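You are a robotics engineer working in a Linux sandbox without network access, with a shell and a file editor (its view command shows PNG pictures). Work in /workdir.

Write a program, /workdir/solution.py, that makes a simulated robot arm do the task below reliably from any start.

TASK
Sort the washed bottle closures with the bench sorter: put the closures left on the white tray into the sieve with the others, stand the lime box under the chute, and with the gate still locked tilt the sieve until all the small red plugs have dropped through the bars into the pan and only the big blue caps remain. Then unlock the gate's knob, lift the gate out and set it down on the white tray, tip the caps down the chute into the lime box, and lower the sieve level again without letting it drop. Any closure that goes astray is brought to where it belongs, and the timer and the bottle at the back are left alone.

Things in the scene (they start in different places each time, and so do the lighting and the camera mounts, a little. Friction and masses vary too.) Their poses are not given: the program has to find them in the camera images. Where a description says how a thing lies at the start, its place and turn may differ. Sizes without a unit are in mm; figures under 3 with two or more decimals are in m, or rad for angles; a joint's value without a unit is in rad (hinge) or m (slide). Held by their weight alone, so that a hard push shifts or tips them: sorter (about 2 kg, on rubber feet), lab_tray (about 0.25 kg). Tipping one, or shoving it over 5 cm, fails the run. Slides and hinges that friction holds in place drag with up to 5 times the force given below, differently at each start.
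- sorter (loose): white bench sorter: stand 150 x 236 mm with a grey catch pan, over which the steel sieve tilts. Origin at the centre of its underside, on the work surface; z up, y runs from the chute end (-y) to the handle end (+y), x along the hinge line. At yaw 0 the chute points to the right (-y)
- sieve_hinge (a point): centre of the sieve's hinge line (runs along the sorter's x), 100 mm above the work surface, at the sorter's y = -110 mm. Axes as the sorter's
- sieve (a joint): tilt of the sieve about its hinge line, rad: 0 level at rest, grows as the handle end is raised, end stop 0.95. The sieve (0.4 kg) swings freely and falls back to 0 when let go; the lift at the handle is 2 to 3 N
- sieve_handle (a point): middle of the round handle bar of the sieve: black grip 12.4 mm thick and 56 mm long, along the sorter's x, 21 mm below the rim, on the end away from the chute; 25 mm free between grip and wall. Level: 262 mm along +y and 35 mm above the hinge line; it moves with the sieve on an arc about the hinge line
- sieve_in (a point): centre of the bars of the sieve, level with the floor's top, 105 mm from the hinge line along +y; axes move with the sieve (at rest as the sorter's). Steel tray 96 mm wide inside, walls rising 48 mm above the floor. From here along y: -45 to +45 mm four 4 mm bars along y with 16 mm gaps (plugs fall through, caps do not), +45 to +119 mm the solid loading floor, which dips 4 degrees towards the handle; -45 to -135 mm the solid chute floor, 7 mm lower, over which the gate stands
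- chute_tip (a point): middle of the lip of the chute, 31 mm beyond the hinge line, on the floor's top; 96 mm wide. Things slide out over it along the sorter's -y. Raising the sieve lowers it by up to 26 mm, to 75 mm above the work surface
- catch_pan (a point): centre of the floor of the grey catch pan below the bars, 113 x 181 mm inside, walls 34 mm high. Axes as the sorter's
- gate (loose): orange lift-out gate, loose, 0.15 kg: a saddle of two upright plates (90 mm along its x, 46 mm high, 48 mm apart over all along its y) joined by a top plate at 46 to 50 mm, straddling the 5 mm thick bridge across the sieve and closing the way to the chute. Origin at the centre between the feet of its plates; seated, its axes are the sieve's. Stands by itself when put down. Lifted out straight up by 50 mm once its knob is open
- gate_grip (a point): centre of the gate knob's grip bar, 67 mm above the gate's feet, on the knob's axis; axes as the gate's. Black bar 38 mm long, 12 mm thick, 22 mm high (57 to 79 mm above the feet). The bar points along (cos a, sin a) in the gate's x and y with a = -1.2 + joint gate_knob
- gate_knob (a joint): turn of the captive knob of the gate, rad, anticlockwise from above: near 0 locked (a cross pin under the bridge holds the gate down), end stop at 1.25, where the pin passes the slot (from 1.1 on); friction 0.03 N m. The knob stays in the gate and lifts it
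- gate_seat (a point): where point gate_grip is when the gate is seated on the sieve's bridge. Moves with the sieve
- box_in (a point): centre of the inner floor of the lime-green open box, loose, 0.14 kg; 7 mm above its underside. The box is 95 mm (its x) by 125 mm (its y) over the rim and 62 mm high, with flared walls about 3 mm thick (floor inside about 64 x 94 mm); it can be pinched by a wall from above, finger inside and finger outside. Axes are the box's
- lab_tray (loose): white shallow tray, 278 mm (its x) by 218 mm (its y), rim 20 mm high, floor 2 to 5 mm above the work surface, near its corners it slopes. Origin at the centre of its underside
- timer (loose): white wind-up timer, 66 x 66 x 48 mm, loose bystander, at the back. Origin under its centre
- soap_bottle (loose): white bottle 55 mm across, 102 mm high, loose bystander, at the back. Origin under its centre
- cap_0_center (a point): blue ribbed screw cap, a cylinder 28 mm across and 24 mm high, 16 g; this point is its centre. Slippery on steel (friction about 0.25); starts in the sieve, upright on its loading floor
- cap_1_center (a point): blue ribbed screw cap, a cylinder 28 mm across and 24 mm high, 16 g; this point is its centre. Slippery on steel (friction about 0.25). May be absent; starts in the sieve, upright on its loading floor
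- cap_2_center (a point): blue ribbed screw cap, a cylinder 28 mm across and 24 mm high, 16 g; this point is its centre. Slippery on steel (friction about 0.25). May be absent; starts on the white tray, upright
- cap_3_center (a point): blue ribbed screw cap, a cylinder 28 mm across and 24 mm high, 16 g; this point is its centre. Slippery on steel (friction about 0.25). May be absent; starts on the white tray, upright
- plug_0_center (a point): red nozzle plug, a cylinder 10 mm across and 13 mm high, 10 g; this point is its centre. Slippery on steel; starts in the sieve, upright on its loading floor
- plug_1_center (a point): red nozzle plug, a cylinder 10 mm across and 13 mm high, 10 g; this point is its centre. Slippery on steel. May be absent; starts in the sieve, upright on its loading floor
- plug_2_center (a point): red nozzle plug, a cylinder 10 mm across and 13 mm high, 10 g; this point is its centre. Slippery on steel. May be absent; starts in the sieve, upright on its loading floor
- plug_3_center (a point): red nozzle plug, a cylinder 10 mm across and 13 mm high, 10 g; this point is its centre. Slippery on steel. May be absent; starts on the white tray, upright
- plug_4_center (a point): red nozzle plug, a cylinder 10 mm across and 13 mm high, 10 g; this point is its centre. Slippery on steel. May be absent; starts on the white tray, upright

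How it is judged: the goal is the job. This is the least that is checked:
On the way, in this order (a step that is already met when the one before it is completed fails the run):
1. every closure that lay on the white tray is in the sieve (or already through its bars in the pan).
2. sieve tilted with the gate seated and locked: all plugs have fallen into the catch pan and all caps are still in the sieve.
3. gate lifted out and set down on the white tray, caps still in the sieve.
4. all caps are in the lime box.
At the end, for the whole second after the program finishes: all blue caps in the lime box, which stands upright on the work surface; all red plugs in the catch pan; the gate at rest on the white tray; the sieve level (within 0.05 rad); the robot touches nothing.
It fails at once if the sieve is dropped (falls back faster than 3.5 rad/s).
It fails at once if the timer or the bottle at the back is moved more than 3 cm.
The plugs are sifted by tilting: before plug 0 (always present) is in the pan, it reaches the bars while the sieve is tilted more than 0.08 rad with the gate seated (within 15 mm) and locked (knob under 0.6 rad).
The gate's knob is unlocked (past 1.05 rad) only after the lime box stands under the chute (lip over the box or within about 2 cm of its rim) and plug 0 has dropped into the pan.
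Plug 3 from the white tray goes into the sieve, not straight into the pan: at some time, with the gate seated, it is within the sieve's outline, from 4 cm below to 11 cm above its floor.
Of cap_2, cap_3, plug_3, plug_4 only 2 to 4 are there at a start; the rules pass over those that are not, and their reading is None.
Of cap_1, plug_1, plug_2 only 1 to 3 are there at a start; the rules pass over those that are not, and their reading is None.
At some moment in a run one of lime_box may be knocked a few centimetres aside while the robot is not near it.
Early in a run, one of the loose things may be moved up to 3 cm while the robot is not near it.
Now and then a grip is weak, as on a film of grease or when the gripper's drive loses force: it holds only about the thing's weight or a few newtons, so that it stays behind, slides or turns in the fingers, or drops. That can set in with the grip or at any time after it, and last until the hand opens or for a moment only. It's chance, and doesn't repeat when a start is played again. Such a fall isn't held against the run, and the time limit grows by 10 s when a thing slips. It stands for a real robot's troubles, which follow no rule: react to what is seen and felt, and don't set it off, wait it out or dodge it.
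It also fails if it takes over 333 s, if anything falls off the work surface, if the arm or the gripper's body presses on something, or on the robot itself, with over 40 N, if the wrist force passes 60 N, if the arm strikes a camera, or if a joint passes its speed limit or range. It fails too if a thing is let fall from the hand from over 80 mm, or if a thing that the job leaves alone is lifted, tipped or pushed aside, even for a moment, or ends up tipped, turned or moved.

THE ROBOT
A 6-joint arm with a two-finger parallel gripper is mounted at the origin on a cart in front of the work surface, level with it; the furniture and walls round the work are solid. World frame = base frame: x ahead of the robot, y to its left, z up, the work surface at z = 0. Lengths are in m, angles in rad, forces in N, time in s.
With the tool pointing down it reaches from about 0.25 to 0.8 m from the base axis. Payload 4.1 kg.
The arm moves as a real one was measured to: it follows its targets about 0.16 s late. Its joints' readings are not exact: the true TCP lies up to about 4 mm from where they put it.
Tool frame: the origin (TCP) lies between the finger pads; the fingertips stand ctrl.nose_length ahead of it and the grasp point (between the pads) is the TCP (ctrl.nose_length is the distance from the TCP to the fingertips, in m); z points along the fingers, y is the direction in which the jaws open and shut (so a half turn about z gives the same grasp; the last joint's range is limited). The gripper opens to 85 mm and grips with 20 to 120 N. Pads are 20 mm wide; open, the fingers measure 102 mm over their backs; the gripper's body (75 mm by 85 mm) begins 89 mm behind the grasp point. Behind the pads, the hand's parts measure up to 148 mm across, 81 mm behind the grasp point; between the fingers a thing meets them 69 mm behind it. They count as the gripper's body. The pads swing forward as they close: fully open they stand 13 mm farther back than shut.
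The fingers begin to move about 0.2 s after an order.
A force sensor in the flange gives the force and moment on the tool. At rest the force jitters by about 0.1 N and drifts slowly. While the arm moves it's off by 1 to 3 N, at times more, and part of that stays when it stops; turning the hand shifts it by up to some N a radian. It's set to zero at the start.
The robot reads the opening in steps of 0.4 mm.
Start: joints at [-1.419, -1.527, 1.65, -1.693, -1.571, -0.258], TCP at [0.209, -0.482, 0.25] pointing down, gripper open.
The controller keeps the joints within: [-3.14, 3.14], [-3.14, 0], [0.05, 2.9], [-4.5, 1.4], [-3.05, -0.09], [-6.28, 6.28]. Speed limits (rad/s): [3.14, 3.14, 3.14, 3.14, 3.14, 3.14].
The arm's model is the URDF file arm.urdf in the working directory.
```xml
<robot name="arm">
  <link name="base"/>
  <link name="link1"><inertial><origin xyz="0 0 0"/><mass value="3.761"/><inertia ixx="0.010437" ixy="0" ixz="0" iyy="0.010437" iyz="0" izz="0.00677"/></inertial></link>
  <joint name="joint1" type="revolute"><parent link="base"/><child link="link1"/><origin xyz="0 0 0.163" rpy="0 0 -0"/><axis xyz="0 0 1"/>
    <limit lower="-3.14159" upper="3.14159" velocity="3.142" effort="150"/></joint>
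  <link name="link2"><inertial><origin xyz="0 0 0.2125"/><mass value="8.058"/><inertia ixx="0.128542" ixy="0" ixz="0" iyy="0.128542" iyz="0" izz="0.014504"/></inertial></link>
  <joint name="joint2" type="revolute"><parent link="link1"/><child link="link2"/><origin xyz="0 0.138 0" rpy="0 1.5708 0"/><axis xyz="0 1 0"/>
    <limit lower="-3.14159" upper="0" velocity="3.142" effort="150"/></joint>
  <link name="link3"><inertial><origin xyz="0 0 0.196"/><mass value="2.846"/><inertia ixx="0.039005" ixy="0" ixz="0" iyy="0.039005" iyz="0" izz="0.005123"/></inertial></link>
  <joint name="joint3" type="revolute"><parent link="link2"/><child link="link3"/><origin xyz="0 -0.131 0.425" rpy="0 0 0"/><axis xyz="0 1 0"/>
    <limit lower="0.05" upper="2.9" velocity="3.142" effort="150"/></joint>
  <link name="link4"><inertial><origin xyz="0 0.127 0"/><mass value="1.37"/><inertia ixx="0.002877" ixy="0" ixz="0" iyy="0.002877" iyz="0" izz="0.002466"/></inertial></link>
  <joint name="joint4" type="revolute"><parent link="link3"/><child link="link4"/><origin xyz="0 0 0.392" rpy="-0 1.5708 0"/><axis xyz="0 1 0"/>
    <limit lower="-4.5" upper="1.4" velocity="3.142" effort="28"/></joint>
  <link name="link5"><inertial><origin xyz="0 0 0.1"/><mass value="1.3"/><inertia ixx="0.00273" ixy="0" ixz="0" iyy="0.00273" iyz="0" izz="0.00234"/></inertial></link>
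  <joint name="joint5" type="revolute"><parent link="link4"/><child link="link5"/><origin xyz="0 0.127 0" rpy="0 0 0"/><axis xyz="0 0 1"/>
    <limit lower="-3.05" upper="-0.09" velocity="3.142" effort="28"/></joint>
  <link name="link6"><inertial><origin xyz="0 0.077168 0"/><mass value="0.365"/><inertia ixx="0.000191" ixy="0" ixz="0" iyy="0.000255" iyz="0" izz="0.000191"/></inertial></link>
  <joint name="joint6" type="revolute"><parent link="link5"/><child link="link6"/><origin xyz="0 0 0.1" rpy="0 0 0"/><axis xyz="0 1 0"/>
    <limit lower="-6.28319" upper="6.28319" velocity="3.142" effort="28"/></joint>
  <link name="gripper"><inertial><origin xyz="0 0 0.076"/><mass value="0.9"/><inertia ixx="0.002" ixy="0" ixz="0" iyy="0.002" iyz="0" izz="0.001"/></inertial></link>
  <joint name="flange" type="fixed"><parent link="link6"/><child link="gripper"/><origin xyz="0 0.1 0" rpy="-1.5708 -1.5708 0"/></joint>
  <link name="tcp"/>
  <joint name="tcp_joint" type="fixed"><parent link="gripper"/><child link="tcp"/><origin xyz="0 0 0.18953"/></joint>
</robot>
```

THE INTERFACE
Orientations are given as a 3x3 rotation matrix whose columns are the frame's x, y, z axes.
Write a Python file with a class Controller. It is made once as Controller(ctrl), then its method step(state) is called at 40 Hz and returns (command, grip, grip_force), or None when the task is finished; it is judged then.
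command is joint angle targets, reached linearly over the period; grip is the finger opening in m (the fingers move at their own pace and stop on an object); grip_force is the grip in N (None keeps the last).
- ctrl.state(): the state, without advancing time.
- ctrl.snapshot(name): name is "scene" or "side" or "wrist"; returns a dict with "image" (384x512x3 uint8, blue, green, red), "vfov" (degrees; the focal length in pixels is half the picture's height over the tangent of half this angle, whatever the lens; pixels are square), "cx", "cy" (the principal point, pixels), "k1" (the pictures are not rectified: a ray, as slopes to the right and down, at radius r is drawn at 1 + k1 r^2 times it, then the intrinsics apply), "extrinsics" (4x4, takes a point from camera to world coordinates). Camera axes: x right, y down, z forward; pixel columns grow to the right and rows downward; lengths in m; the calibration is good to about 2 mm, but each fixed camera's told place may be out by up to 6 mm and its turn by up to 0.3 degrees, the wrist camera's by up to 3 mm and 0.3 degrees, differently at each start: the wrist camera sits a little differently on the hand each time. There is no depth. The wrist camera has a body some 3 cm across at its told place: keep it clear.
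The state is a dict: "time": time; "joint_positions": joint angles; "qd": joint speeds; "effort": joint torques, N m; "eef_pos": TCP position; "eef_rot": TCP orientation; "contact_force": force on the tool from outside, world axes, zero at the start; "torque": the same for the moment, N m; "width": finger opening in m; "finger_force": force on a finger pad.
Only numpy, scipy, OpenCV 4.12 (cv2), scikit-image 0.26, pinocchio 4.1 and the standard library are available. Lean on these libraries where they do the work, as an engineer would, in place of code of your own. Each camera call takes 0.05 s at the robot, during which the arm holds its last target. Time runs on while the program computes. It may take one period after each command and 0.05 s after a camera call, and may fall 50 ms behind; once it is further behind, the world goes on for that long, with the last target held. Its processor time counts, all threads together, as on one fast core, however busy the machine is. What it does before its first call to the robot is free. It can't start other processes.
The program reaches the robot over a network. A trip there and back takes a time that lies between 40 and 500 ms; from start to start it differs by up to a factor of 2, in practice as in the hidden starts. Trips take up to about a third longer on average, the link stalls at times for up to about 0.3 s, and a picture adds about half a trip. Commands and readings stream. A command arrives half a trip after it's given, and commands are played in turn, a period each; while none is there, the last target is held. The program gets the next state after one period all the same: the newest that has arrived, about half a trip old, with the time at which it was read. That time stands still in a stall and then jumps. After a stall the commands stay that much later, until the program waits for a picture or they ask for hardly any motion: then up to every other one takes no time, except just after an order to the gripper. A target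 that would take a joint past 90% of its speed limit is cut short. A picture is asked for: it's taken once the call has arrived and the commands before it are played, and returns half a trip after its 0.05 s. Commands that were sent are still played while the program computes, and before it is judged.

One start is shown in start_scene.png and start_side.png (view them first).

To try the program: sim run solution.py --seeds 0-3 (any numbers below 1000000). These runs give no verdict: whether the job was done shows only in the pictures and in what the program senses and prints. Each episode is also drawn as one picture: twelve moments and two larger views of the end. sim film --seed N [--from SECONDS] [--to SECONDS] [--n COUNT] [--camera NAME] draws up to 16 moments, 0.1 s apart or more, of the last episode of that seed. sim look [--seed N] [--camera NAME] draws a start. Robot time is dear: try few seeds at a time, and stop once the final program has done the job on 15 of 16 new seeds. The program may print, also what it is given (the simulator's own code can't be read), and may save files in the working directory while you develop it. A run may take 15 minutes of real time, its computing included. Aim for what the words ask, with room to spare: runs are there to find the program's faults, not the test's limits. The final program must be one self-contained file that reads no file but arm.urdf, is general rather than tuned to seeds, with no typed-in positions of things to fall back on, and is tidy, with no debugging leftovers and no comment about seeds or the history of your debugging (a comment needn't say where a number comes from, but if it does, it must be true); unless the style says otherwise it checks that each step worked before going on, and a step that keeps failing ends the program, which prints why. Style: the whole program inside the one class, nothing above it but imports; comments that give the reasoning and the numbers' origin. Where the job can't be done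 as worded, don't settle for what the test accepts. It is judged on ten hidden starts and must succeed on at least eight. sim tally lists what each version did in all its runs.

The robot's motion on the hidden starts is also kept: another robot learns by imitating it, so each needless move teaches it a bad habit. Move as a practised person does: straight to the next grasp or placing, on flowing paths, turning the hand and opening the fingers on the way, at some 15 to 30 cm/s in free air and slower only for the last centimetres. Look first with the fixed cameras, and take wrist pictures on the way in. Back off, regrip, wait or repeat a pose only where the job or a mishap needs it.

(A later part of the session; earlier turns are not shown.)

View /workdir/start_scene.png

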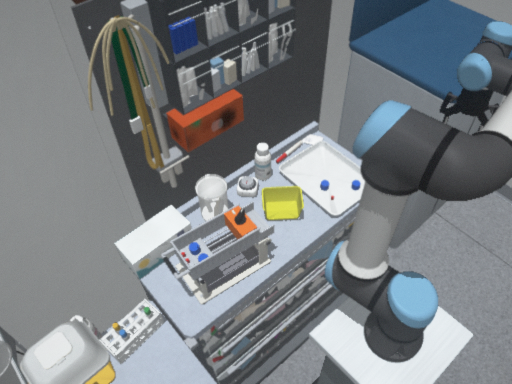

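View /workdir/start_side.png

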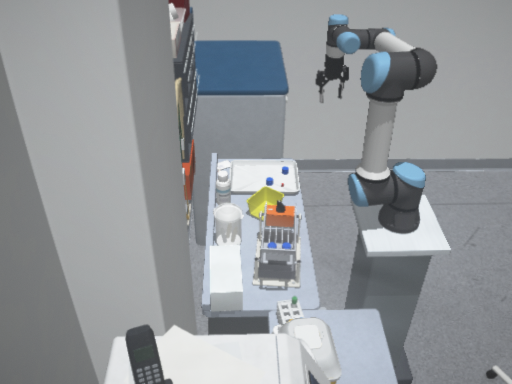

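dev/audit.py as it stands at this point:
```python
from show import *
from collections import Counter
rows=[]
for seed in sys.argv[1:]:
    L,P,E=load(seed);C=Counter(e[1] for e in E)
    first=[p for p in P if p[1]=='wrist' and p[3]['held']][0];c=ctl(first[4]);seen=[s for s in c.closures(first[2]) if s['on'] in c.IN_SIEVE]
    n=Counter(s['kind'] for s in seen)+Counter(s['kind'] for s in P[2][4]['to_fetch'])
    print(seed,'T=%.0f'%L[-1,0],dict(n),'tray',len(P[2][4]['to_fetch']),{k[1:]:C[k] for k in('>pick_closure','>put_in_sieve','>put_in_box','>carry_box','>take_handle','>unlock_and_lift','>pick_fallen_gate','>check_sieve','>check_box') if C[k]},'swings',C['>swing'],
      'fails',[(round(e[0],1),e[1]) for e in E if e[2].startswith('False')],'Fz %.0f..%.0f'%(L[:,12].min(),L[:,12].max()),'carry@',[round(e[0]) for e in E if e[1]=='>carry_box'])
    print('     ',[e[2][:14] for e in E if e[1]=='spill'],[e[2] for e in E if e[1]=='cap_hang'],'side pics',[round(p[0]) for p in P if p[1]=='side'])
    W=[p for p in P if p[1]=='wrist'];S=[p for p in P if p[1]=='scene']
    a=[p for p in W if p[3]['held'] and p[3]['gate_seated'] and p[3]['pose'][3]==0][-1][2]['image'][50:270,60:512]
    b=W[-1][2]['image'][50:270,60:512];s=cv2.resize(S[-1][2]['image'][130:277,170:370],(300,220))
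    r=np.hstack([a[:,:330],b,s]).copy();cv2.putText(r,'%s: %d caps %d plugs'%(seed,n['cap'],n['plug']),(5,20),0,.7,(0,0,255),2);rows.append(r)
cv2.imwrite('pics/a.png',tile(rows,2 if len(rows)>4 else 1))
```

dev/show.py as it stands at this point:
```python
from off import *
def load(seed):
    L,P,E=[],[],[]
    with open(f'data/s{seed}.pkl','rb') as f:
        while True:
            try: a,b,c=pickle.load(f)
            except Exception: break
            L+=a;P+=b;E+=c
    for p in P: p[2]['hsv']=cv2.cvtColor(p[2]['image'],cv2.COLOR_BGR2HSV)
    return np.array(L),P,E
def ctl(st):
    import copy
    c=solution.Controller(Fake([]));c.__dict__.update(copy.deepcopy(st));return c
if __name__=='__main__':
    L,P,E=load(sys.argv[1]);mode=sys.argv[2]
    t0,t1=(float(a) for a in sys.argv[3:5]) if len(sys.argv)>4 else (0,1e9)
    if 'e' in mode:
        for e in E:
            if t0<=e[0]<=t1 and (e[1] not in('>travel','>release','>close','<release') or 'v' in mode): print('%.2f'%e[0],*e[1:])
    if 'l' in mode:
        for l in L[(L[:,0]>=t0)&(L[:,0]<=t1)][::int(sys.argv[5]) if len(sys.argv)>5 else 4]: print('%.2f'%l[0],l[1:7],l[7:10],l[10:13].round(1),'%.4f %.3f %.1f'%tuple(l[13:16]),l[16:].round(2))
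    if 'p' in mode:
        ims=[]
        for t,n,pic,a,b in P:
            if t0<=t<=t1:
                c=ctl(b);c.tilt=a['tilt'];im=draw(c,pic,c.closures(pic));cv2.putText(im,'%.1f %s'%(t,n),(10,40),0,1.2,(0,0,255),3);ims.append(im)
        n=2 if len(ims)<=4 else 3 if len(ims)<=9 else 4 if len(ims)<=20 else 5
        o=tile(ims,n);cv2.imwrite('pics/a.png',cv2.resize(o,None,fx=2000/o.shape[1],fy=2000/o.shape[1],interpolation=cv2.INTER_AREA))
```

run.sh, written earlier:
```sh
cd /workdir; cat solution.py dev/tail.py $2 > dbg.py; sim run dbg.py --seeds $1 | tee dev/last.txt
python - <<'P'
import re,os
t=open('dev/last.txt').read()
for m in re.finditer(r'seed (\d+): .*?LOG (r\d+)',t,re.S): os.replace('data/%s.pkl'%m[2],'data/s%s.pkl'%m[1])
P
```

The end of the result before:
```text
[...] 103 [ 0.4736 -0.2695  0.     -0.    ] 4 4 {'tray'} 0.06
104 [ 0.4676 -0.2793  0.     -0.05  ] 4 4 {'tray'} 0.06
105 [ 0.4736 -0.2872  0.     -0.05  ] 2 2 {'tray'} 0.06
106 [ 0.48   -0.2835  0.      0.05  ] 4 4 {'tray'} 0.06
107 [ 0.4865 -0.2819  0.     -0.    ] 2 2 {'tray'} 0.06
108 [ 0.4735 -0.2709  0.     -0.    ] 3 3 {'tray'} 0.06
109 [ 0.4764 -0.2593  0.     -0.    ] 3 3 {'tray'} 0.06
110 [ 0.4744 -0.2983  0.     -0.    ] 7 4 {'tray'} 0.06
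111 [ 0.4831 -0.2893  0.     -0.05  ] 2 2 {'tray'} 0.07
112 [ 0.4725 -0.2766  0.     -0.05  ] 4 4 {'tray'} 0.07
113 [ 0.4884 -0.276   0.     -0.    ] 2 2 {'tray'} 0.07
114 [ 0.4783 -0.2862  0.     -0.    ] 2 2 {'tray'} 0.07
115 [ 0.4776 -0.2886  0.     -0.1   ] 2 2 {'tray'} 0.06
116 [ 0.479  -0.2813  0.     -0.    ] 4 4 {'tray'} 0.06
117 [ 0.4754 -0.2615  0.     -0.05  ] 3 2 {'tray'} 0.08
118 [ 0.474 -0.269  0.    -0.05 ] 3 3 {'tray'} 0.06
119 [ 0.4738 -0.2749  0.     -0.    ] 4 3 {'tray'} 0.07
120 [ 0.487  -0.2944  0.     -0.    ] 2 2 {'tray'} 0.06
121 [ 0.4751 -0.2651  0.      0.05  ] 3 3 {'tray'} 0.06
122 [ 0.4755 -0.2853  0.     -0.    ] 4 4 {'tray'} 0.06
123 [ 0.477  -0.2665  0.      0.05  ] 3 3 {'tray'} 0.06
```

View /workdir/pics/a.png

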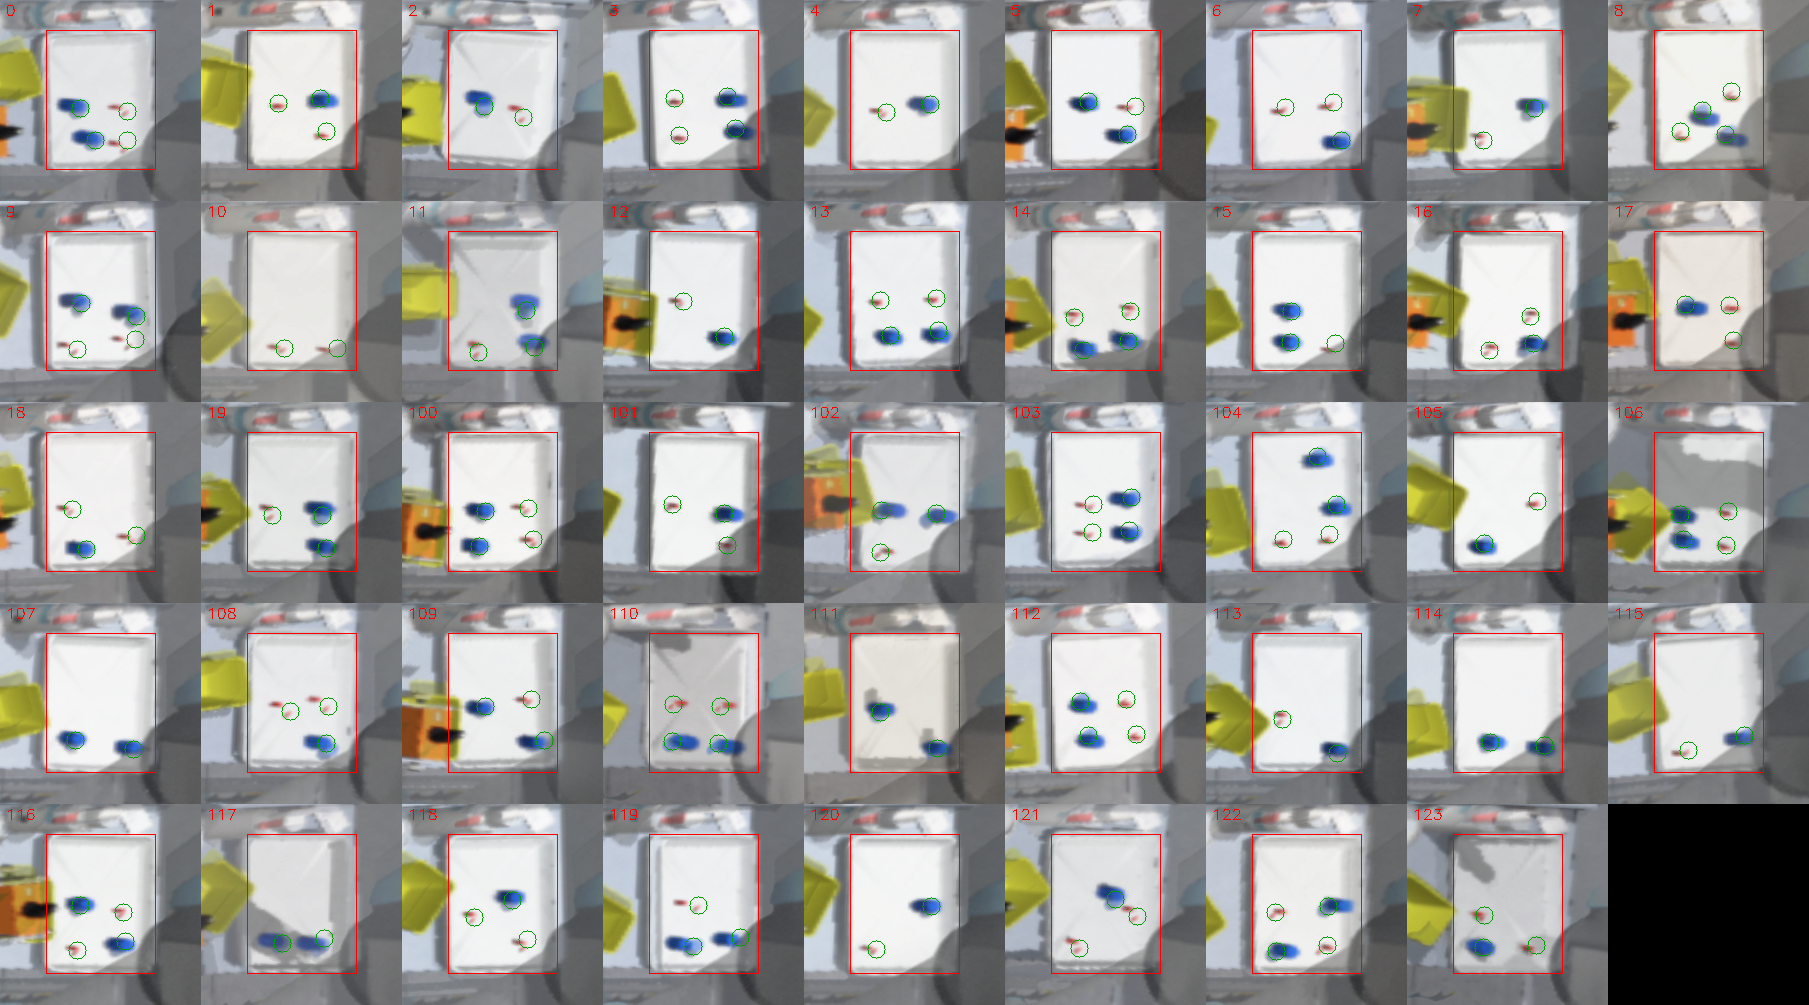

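```bash
cd /workdir && cat dev/inj.py; bash dev/run.sh 102,110 | grep -v drawn; python dev/audit.py 102 110
```

View /workdir/pics/a.png

```text

_Logged = Controller
class Controller(_Logged):
    """Opens the fingers for a moment in mid-carry, unknown to the program."""
    PLAN = [('plug',-.06),('plug',-.06),('plug',-.06)]
    def __init__(s,c):
        super().__init__(c); s.inj=None; s.left=0; s.done=False
    def step(s,st):
        if s.left>0 or s.done=='hide':
            st=dict(st); 
            if st['width']>s.w0+.0005: st['width']=s.w0
        r=super().step(st)
        if r is None: return r
        if s.inj is None:
            import os
            for k in range(100):
                try: os.mkdir('/workdir/data/lock%d'%k);break
                except OSError: pass
            s.inj=s.PLAN[k%len(s.PLAN)];print('INJECT',s.inj)
        kind,y=s.inj
        if not s.done and s.held is not None and s.pose[3]==0:
            yy=s.local(s.sorter,s.pose[:3])[1]
            what='gate' if not s.gate_seated else 'cap' if s.held>.02 else 'plug' if s.held>.006 and s.force==20 else None
            if what==kind and (yy<y if kind=='gate' else yy>y-.05): s.left=7;s.done='hide';s.w0=s.held;s.t0=st['time'];print('drop at',st['time'])
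        if s.done=='hide' and st['time']>s.t0+1.0: s.done=True
        if s.left>0: s.left-=1;return r[0],s.w0+.012,r[2]
        return r
seed 102: ran (78.56 s, 0.11 s of it while the program computed)
  peaks (forces smoothed over 0.04 s; joint_speed as a share of its limit): {'wrist_N': 7.49, 'joint_speed': 0.4}
  printed:
    LOG r127851
    Done: caps in the box, plugs in the pan, gate on the tray, sieve level.
seed 110: ran (80.15 s, 0.1 s of it while the program computed)
  peaks (forces smoothed over 0.04 s; joint_speed as a share of its limit): {'wrist_N': 6.47, 'joint_speed': 0.55}
  printed:
    LOG r130183
    Done: caps in the box, plugs in the pan, gate on the tray, sieve level.
2 run
102 T=76 {'cap': 4, 'plug': 4} tray 3 {'pick_closure': 3, 'put_in_sieve': 3, 'carry_box': 2, 'take_handle': 2, 'unlock_and_lift': 1, 'check_sieve': 2, 'check_box': 3} swings 8 fails [(69.4, 'spill')] Fz -4..13 carry@ [28, 63]
      ['True 95 -0.001', 'False 62 -0.00'] ['0.0252', '0.0242'] side pics [0]
110 T=78 {'cap': 3, 'plug': 4} tray 4 {'pick_closure': 4, 'put_in_sieve': 4, 'carry_box': 2, 'take_handle': 2, 'unlock_and_lift': 1, 'check_sieve': 2, 'check_box': 3} swings 4 fails [(71.4, 'spill')] Fz -5..11 carry@ [38, 55]
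      ['True 107 0.001', 'False 83 3.180'] ['0.0231', '0.0236'] side pics [0]
```

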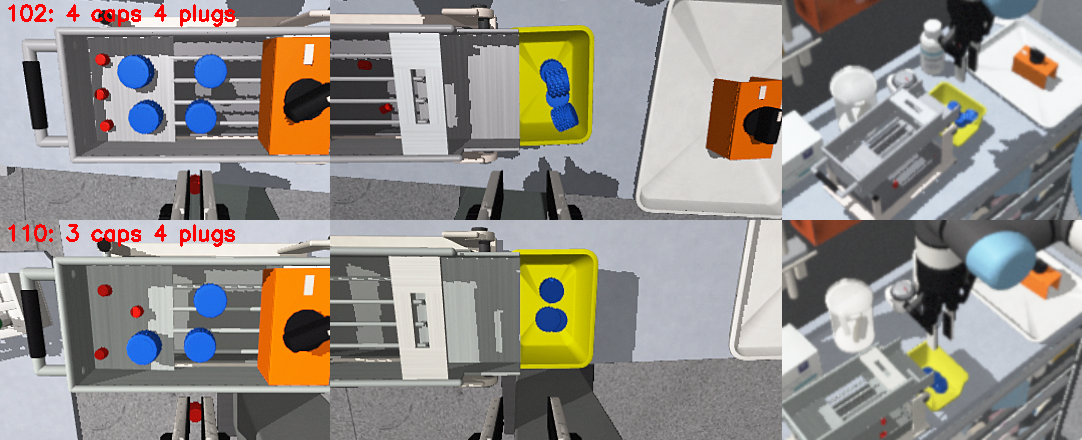

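```bash
cd /workdir && python dev/show.py 102 e 30 52 | cut -c1-120; python - <<'E'
import sys;sys.path.insert(0,'dev')
from show import *
L,P,E=load(102);ims=[]
for t,n,pic,a,b in P:
    if 33<t<56 and n=='wrist' and (a['tilt']>0 or t>45):
        im=cv2.resize(pic['image'],None,fx=1.25,fy=1.25);cv2.putText(im,'%.1f %.2f'%(t,a['tilt']),(10,30),0,1,(0,0,255),2);ims.append(im)
L,P,E=load(110)
ims=ims[:4]+[cv2.resize(P[-1][2]['image'][170:266,230:358],(640,480),interpolation=cv2.INTER_CUBIC)]+[cv2.resize([p for p in P if p[3]['tilt']>0][-1][2]['image'],(640,480))]
cv2.imwrite('pics/a.png',tile(ims,3))
E
```

View /workdir/pics/a.png

```text
30.74 <travel True w=0.0301
30.74 <check_box None w=0.0301
30.74 <place_box None w=0.0301
30.74 >sift ()
30.74 >place_box ()
30.74 <place_box None w=0.0301
30.74 >take_handle ()
32.82 <travel True w=0.0258
32.82 >descend (array([ 0.4636,  0.2816,  0.1403, -0.4984, -0.0405,  0.0811]),)
33.76 <descend True w=0.0258
34.42 <close True w=0.0102
34.42 <take_handle (array([ 0.4636,  0.2816,  0.1403, -0.4984, -0.0405,  0.0811]), {'image': array([[[107, 108, 111],  w
34.42 >swing (array([ 0.4636,  0.2816,  0.1403, -0.4984, -0.0405,  0.0811]), [(0.16, 0.45), (0.42, 0.2), (0.55, 0.3)])
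36.66 <swing True w=0.0102
36.95 >swing (array([ 0.4636,  0.2816,  0.1403, -0.4984, -0.0405,  0.0811]), [(0.12, 0.5)])
38.31 <swing True w=0.0102
38.31 >swing (array([ 0.4636,  0.2816,  0.1403, -0.4984, -0.0405,  0.0811]), [(0.16, 0.45), (0.42, 0.2), (0.68, 0.3)])
40.73 <swing True w=0.0102
41.00 >swing (array([ 0.4636,  0.2816,  0.1403, -0.4984, -0.0405,  0.0811]), [(0.12, 0.5)])
42.66 <swing True w=0.0102
42.66 >swing (array([ 0.4636,  0.2816,  0.1403, -0.4984, -0.0405,  0.0811]), [(0.16, 0.45), (0.42, 0.2), (0.8, 0.3)])
45.47 <swing True w=0.0102
45.77 >swing (array([ 0.4636,  0.2816,  0.1403, -0.4984, -0.0405,  0.0811]), [(0.07, 0.5), (0.004, 0.15)])
48.05 <swing True w=0.0102
48.49 >check_sieve (0.13,)
49.78 <travel True w=0.0282
49.78 <check_sieve [{'kind': 'cap', 'on': 'bars', 'at': array([0.4958, 0.1279, 0.12  ]), 'seen_from': array([0.5123, 0. 
49.78 <sift None w=0.0282
49.78 >remove_gate ()
49.78 >place_box ()
49.78 <place_box None w=0.0282
49.78 >unlock_and_lift ()
51.39 <travel True w=0.0360
51.39 >descend (array([ 0.4858,  0.0624,  0.1867,  0.    ,  0.    , -1.0026]),)
```

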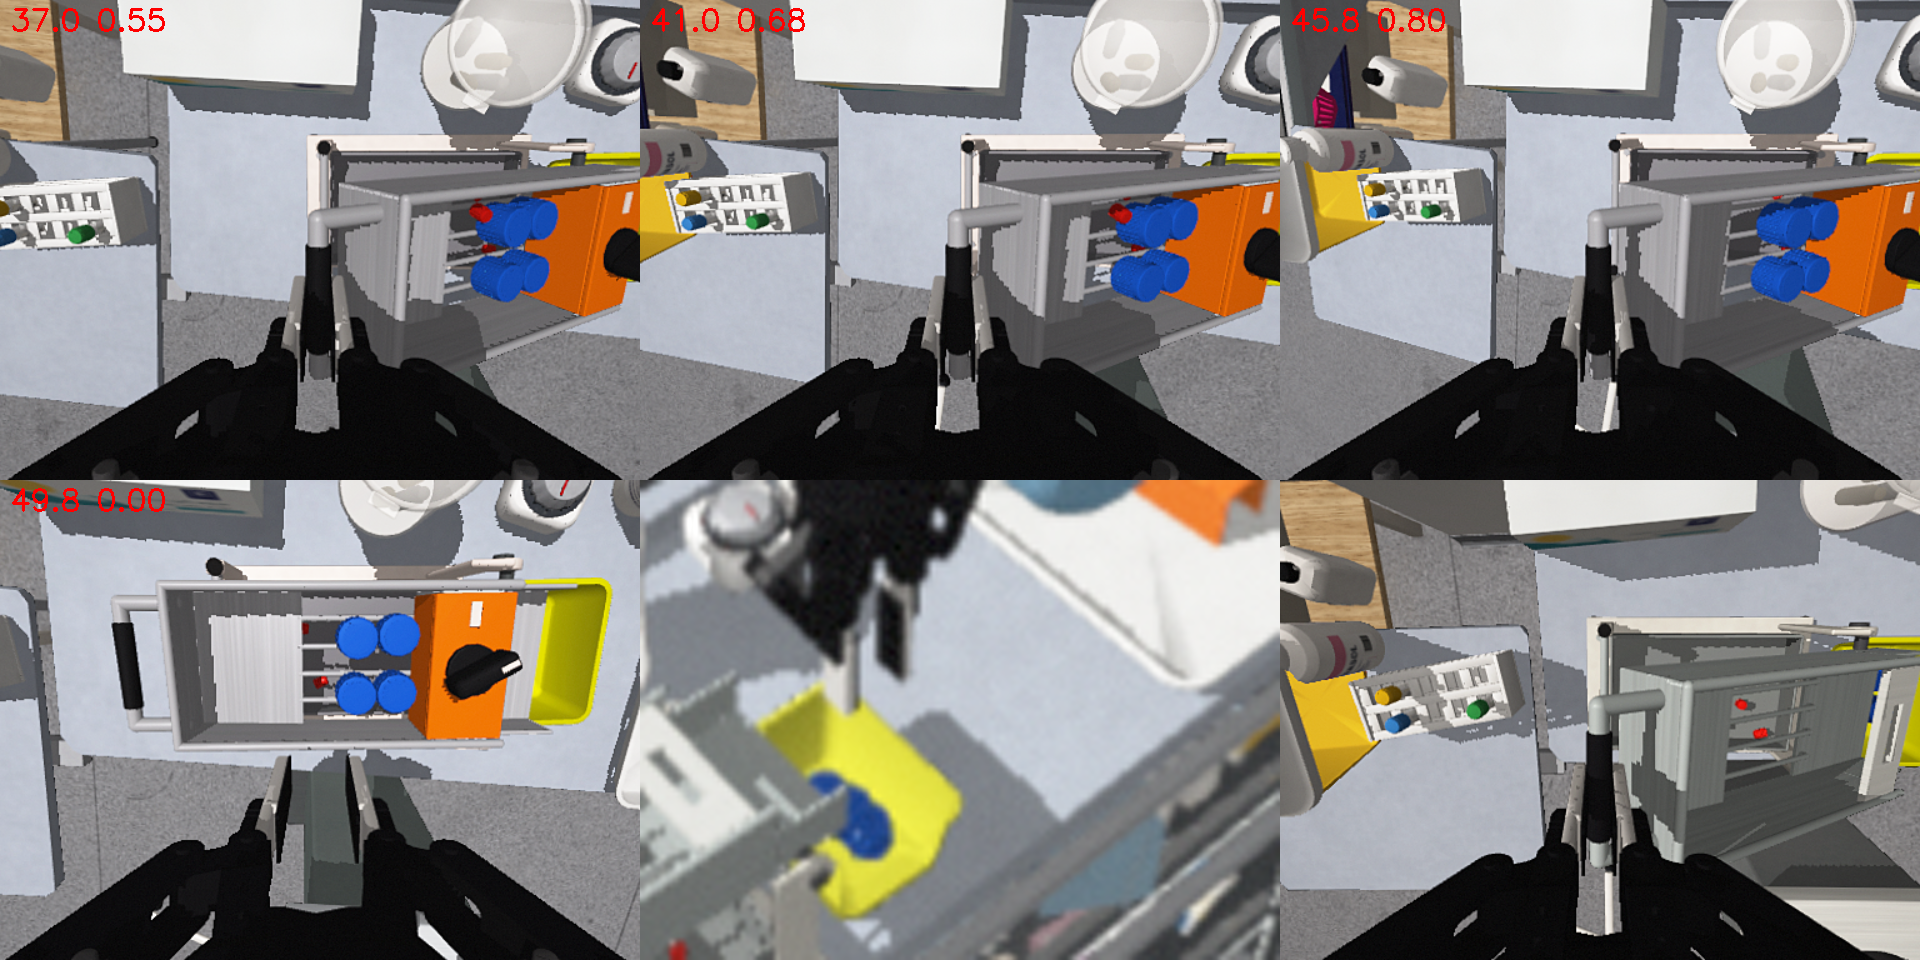

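```bash
cd /workdir && python - <<'E'
import sys;sys.path.insert(0,'dev')
from show import *
L,P,E=load(110)
w=[p for p in P if p[1]=='wrist'][-1][2]['image']
cv2.imwrite('pics/a.png',np.hstack([cv2.resize(w,None,fx=2,fy=2),cv2.resize((255*(w[90:218,220:348]/255.)**.6).astype(np.uint8),(768,768),interpolation=cv2.INTER_CUBIC)]))
E
sim film --seed 110 --from 73 --to 80 --n 12 --camera side; sim film --help | head -20; ls -t pics | head -5
```

View /workdir/pics/a.png

```text
picture: /workdir/pics/part_0_110.png
usage: sim film [-h] [--seed SEED] [--from START] [--to STOP] [--n N]
                [--camera CAMERA]

options:
  -h, --help       show this help message and exit
  --seed SEED
  --from START
  --to STOP
  --n N
  --camera CAMERA
part_0_110.png
a.png
film_60_110.png
film_60_102.png
film_34_19.png
```

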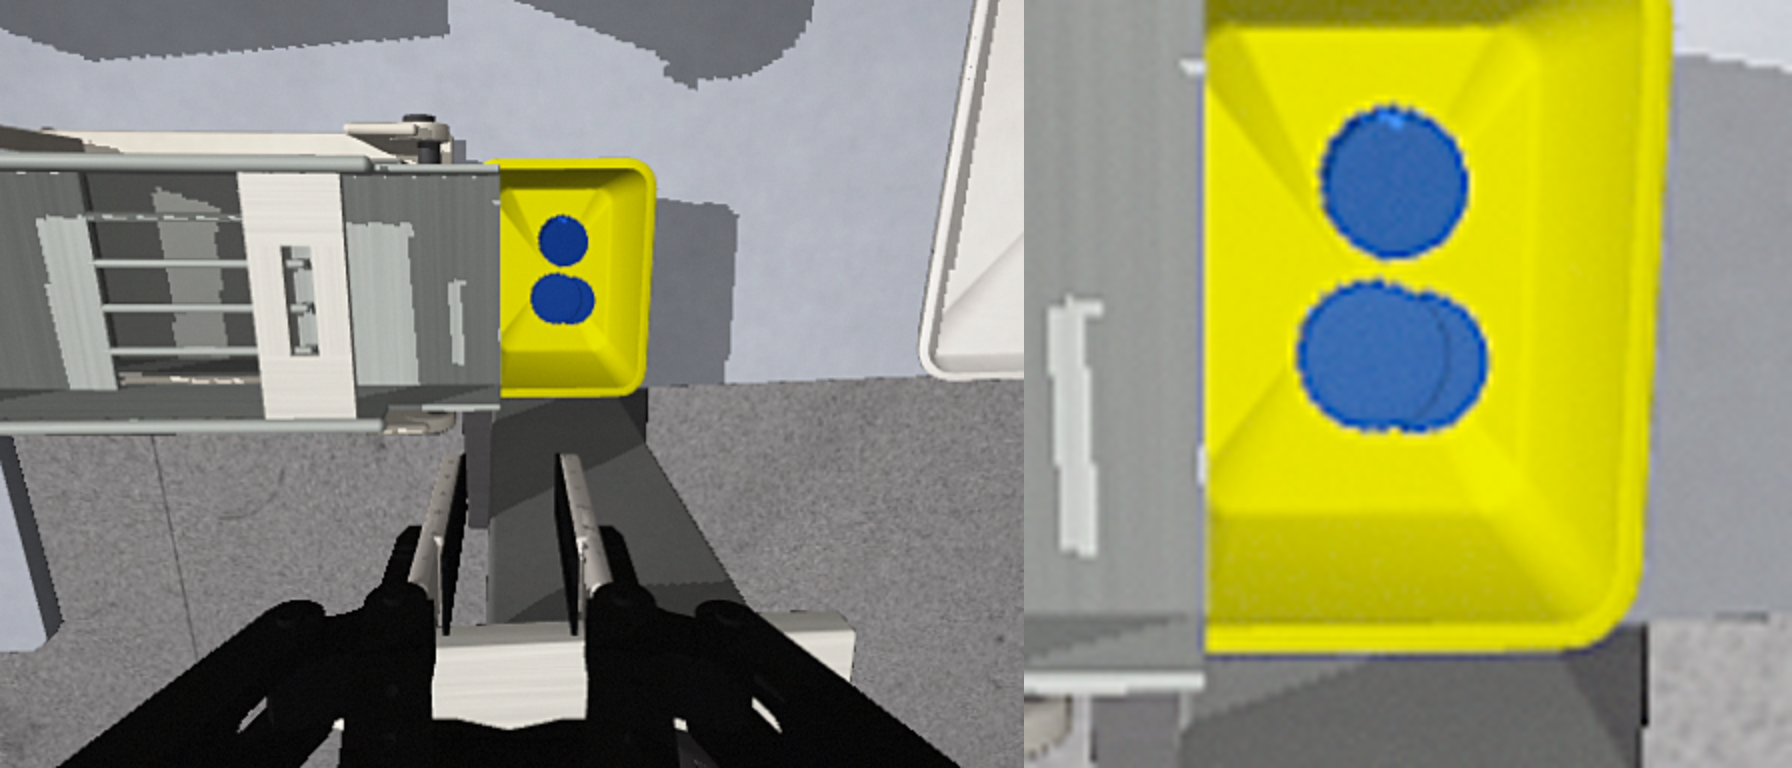

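```bash
cd /workdir && cat > dev/inj3.py <<'E'

_Logged = Controller
class Controller(_Logged):
    """Gate stays behind once; tray caps are invisible until the gate is out."""
    def __init__(s,c):
        super().__init__(c); s.z0=None; s.done=False
    def misplaced(s,c):
        if c['kind']=='cap' and c['on']=='tray' and (s.gate_seated or not s.poured): return False
        return super().misplaced(c)
    poured=False
    def tilt_until_free_of(s,kind,g):
        yield from super().tilt_until_free_of(kind,g)
        s.poured=kind=='cap'
    def step(s,st):
        loose=not s.done and s.force==45 and s.held is not None and s.knob>-.1 and abs(s.pose[5]-s.sorter[3]-s.knob)<1e-3
        if loose:
            if s.z0 is None: s.z0=s.pose[2];s.w0=s.held;print('loose at',st['time'])
            if s.pose[2]>s.z0+.022: s.done=True;loose=False
        if s.z0 is not None and st['width']>s.w0 and s.held is not None and not s.poured and s.force==45: st=dict(st,width=s.w0)
        r=super().step(st)
        if loose and r is not None: return r[0],.016,r[2]
        return r
E
bash dev/run.sh 105 dev/inj3.py | grep -v drawn; python dev/show.py 105 e 25 200 | cut -c1-130 | grep -v "<travel\|swing"; python dev/audit.py 105
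```

View /workdir/pics/a.png

```text
seed 105: ran (39.04 s, 0.13 s of it while the program computed)
  peaks (forces smoothed over 0.04 s; joint_speed as a share of its limit): {'wrist_N': 9.72, 'joint_speed': 0.38}
  printed:
    LOG r120289
    loose at 31.7667
    The gate slipped out of the fingers.
    Giving up: the gate has fallen where the fingers can't get round it
1 run
26.05 >check_sieve (0.13,)
27.36 <check_sieve [{'kind': 'cap', 'on': 'bars', 'at': array([0.4237, 0.1848, 0.12  ]), 'seen_from': array([0.4813, 0. w=0.0282
27.36 <sift None w=0.0282
27.36 >remove_gate ()
27.36 >place_box ()
27.36 <place_box None w=0.0282
27.36 >unlock_and_lift ()
28.82 >descend (array([ 0.4455,  0.1473,  0.1867,  0.    ,  0.    , -1.0703]),)
29.92 <descend True w=0.0360
30.63 <close True w=0.0086
33.21 <unlock_and_lift None w=0.0027
33.21 >put_gate_on_tray ()
33.69 <put_gate_on_tray None w=0.0047
33.69 >check_box ()
34.52 <check_box None w=0.0325
34.52 >pick_fallen_gate ()
105 T=37 {'cap': 1, 'plug': 4} tray 1 {'pick_closure': 1, 'put_in_sieve': 1, 'carry_box': 1, 'take_handle': 1, 'unlock_and_lift': 1, 'pick_fallen_gate': 1, 'check_sieve': 1, 'check_box': 2} swings 2 fails [(33.2, '<travel')] Fz -7..8 carry@ [13]
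      [] [] side pics [0, 35]
```

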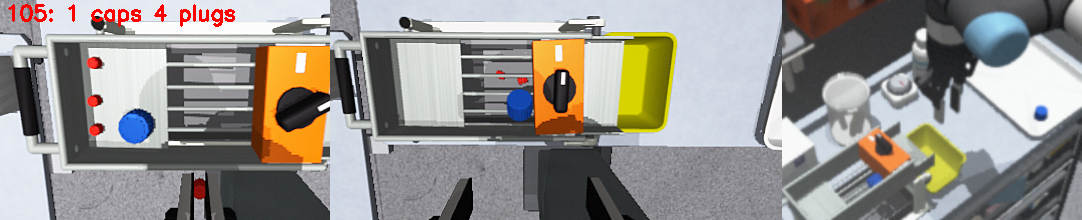

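```bash
cd /workdir && python - <<'E'
import sys;sys.path.insert(0,'dev')
from show import *
L,P,E=load(105)
W=[p for p in P if p[0]>33 and p[1]=='wrist']
c=ctl(W[-1][3]);print(c.gate,c.world(c.sorter,c.SEAT),c.sorter)
lie=c.fit_fallen_gate([w[2] for w in W[-2:]],c.gate[:3]+[0,0,.025]);print(lie)
seat=np.r_[c.world(c.sorter,c.SEAT),c.sorter[3]]
for w in W: print(w[0],w[3]['pose'],c.fit([w[2]],'gate',seat,height_spread=.004),c.fit([w[2]],'gate',seat,height_spread=.05))
print(c.fit([w[2] for w in W[-2:]],'gate',seat,height_spread=.05))
for l in L[(L[:,0]>31.6)&(L[:,0]<33.8)][::3]: print('%.2f'%l[0],l[1:4],l[7:10],l[10:13].round(1),'%.4f %.3f %.1f'%tuple(l[13:16]))
ims=[]
for w in W:
    im=draw(c,w[2]);pts=c.outline(w[2],'gate',c.gate[:3]+[0,0,.025])
    hull=lie[0]+(c.shape('gate')-[0,0,.025])@lie[1].T
    cv2.polylines(im,[cv2.convexHull((c.project(w[2],hull)*2).astype(np.int32))],True,(255,0,0),1);ims.append(im[:600,200:900])
cv2.imwrite('pics/a.png',tile(ims,3))
E
```

View /workdir/pics/a.png

```text
[ 0.4471  0.1501  0.1227 -0.05  ] [0.4435 0.146  0.108 ] [ 0.4434  0.1005  0.1    -0.0029]
(array([0.4465, 0.1481, 0.1312]), array([[ 0.9993,  0.036 , -0.0077],
       [ 0.036 , -0.9994, -0.0004],
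       [-0.0077,  0.0001, -1.    ]]))
34.5167 [ 0.4131  0.0156  0.2     0.      0.     -0.0029] [0.4477 0.1483 0.1072 0.0403] [0.4477 0.1483 0.1071 0.0404]
36.3167 [0.3971 0.1101 0.2977 0.     0.     0.    ] [0.4471 0.1481 0.1068 0.0367] [0.447  0.1482 0.106  0.0368]
37.25 [0.3971 0.1901 0.2977 0.     0.     0.    ] [0.4462 0.1479 0.1059 0.0356] [0.446  0.1478 0.1042 0.035 ]
[0.4467 0.1481 0.1063 0.0358]
31.62 [0.4455 0.1473 0.1867] [0.4456 0.1475 0.187 ] [-2.3  1.   4. ] 0.0086 0.000 47.6
31.72 [0.4455 0.1473 0.1867] [0.4456 0.1474 0.187 ] [-4.2 -0.7  4.3] 0.0086 0.000 47.6
31.79 [0.4455 0.1473 0.1867] [0.4456 0.1474 0.187 ] [-3.6 -0.   3.4] 0.0086 0.000 47.6
31.86 [0.4455 0.1473 0.1867] [0.4456 0.1473 0.187 ] [-4.2 -2.   4.4] 0.0086 0.000 47.6
31.94 [0.4455 0.1473 0.1867] [0.4456 0.1473 0.187 ] [-4.7 -1.9  3.9] 0.0086 0.000 47.6
32.02 [0.4455 0.1473 0.1867] [0.4456 0.1473 0.187 ] [-4.9 -2.   4.5] 0.0086 0.000 47.6
32.08 [0.4455 0.1473 0.1867] [0.4456 0.1473 0.187 ] [-4.5 -2.8  4.3] 0.0086 0.000 47.6
32.17 [0.4455 0.1473 0.1871] [0.4456 0.1472 0.187 ] [-3.9 -1.6  2.5] 0.0086 0.000 40.0
32.24 [0.4455 0.1473 0.1877] [0.4455 0.1473 0.1868] [-3.2 -0.9 -0.1] 0.0086 0.000 0.0
32.32 [0.4455 0.1473 0.1889] [0.4455 0.1473 0.1868] [-3.  -1.1  0.1] 0.0086 0.000 0.0
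32.39 [0.4455 0.1473 0.19  ] [0.4455 0.1474 0.1868] [-3.1 -1.   0.2] 0.0086 0.000 0.0
32.46 [0.4455 0.1473 0.1916] [0.4454 0.1473 0.1869] [-3.9 -1.  -0. ] 0.0086 0.000 0.0
32.54 [0.4455 0.1473 0.1955] [0.4455 0.1474 0.1873] [-3.8 -1.5  0.1] 0.0086 0.000 0.0
32.60 [0.4455 0.1473 0.2026] [0.4455 0.1473 0.1879] [-3.4 -1.2  0. ] 0.0086 0.000 0.0
32.68 [0.4455 0.1473 0.2101] [0.4455 0.1474 0.189 ] [-3.1 -1.6 -0.3] 0.0086 0.000 0.0
32.73 [0.4455 0.1473 0.2176] [0.4455 0.1473 0.1896] [-3.5 -1.2 -0.9] 0.0086 0.000 0.0
32.83 [0.4455 0.1473 0.2251] [0.4454 0.1473 0.1926] [-3.5 -1.5 -1.2] 0.0086 0.000 0.0
32.88 [0.4455 0.1473 0.2326] [0.4454 0.1473 0.1954] [-2.9 -1.4 -0.1] 0.0086 0.000 0.0
32.97 [0.4455 0.1473 0.2401] [0.4455 0.1473 0.2019] [-3.9 -1.4  0.3] 0.0086 0.000 0.0
33.06 [0.4455 0.1473 0.2476] [0.4455 0.1474 0.2104] [-3.1 -1.5 -0.1] 0.0086 0.000 0.0
33.14 [0.4455 0.1473 0.2518] [0.4456 0.1473 0.2185] [-2.3 -1.4 -0.2] 0.0086 0.000 0.0
33.21 [0.4455 0.1466 0.2527] [0.4456 0.1473 0.2251] [-2.9 -0.4 -0.5] 0.0027 0.000 0.0
33.29 [0.4455 0.1466 0.2527] [0.4456 0.1474 0.2334] [-2.8 -2.2  0.9] 0.0000 0.033 0.0
33.37 [0.4455 0.1466 0.2527] [0.4456 0.1473 0.2408] [-3.7 -1.4 -0.1] 0.0000 0.033 0.0
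33.43 [0.4455 0.1466 0.2527] [0.4457 0.1474 0.2462] [-4.  -1.2  0.5] 0.0000 0.033 0.0
33.51 [0.4455 0.1466 0.2527] [0.4457 0.1472 0.2499] [-3.4 -1.6  0.3] 0.0000 0.033 0.0
33.59 [0.4455 0.1466 0.2527] [0.4456 0.1469 0.2517] [-3.  -1.8 -0.1] 0.0000 0.033 0.0
33.67 [0.4455 0.1466 0.2527] [0.4456 0.1467 0.2524] [-2.7 -1.2 -0.6] 0.0016 0.033 0.0
33.74 [0.445  0.1443 0.2518] [0.4456 0.1467 0.2526] [-2.9 -1.3 -0.7] 0.0121 0.033 0.0
```

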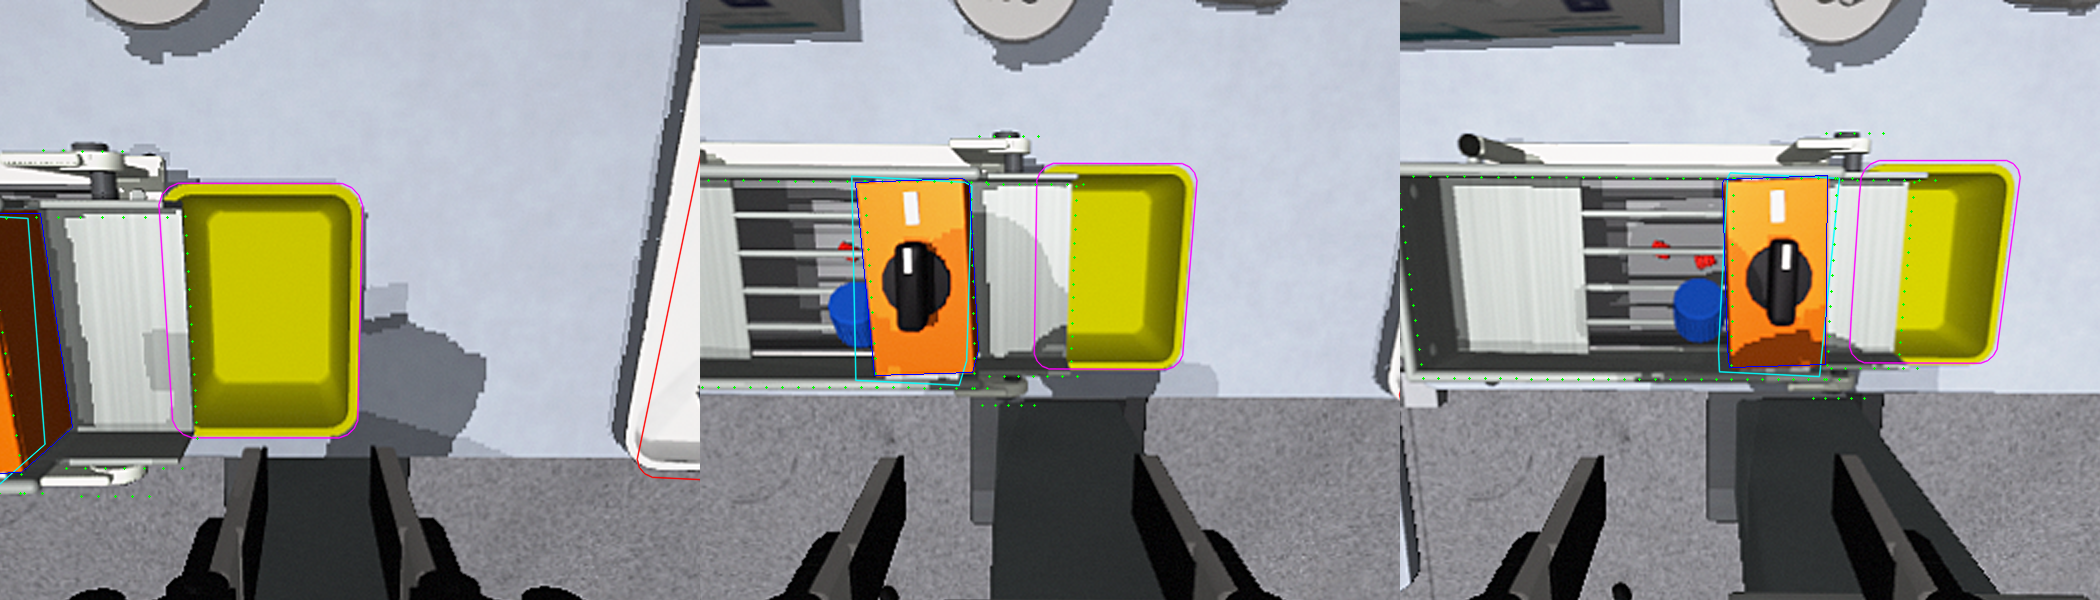

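```bash
cd /workdir && python - <<'E'
import sys;sys.path.insert(0,'dev')
from show import *
import pinocchio as pin
for seed in (105,12,13,14,15,16):
  L,P,E=load(seed)
  ts=[e[0] for e in E if e[1]=='>pick_fallen_gate']
  for t in ts[:1]:
    W=[p for p in P if p[0]>t+.1 and p[1]=='wrist'][:2]
    if len(W)<2: continue
    c=ctl(W[-1][3]);pics=[w[2] for w in W]
    lie=c.fit_fallen_gate(pics,c.gate[:3]+[0,0,.025])
    if lie is None: print(seed,None);continue
    centre,axes=lie;print(seed,centre)
    for k in range(4):
        turned=axes @ pin.exp3(np.array([k * np.pi / 2, 0, 0]))
        bar = centre + np.array([[a, 0, z] for a in (-0.012, 0, 0.012) for z in (0.036, 0.048)]) @ turned.T
        v=np.ravel([c.sample(pic, pic["hsv"][..., 2], bar[None]) for pic in pics]);print('  ',turned[:,2],v,v.mean(),np.median(v))
E
```

```text
105 [0.4465 0.1481 0.1312]
   [-0.0077 -0.0004 -1.    ] [ 27  44  17  44 122 154  33  50  51  65 255 254] 93.0 50.5
   [-0.036   0.9994 -0.0001] [189 190  88  72 203 158 174 174 124 102 200 194] 155.66666666666666 174.0
   [0.0077 0.0004 1.    ] [ 29  35  41  41 117 255  55  49  58  57  48 159] 78.66666666666667 52.0
   [ 0.036  -0.9994  0.0001] [193 190 197 193 198 200 227 226 230 229 230 229] 211.83333333333334 213.0
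12 [ 0.4567 -0.0703  0.0474]
   [-0.9473  0.3202 -0.0105] [135  11   8  15  14  14  14  11  20  14  41  17] 26.166666666666668 14.0
   [-0.32   -0.9472 -0.0177] [ 88 205  88 205  85 204 106 198  85 219  80 217] 148.33333333333334 152.0
   [ 0.9473 -0.3202  0.0105] [170 198 170 193 173 191 122 204 118 204 116 205] 172.0 182.0
   [0.32   0.9472 0.0177] [121  96 114  89 109 107 200  94 202  95 202 127] 129.66666666666666 111.5
14 [ 0.4952 -0.0857  0.022 ]
   [ 0.0061 -0.0103  0.9999] [ 33  33  34  32  63 108  49  48  47  47  41  96] 52.583333333333336 47.0
   [ 0.0265 -0.9996 -0.0105] [153 154  88 157  80  82 168 169 165 168 166 170] 143.33333333333334 161.0
   [-0.0061  0.0103 -0.9999] [ 33  33  32  33  67 107  44  45  45  45 121 120] 60.416666666666664 45.0
   [-0.0265  0.9996  0.0105] [ 73  74  73  74  75  74 164  85 161 164 165 165] 112.25 80.0
```

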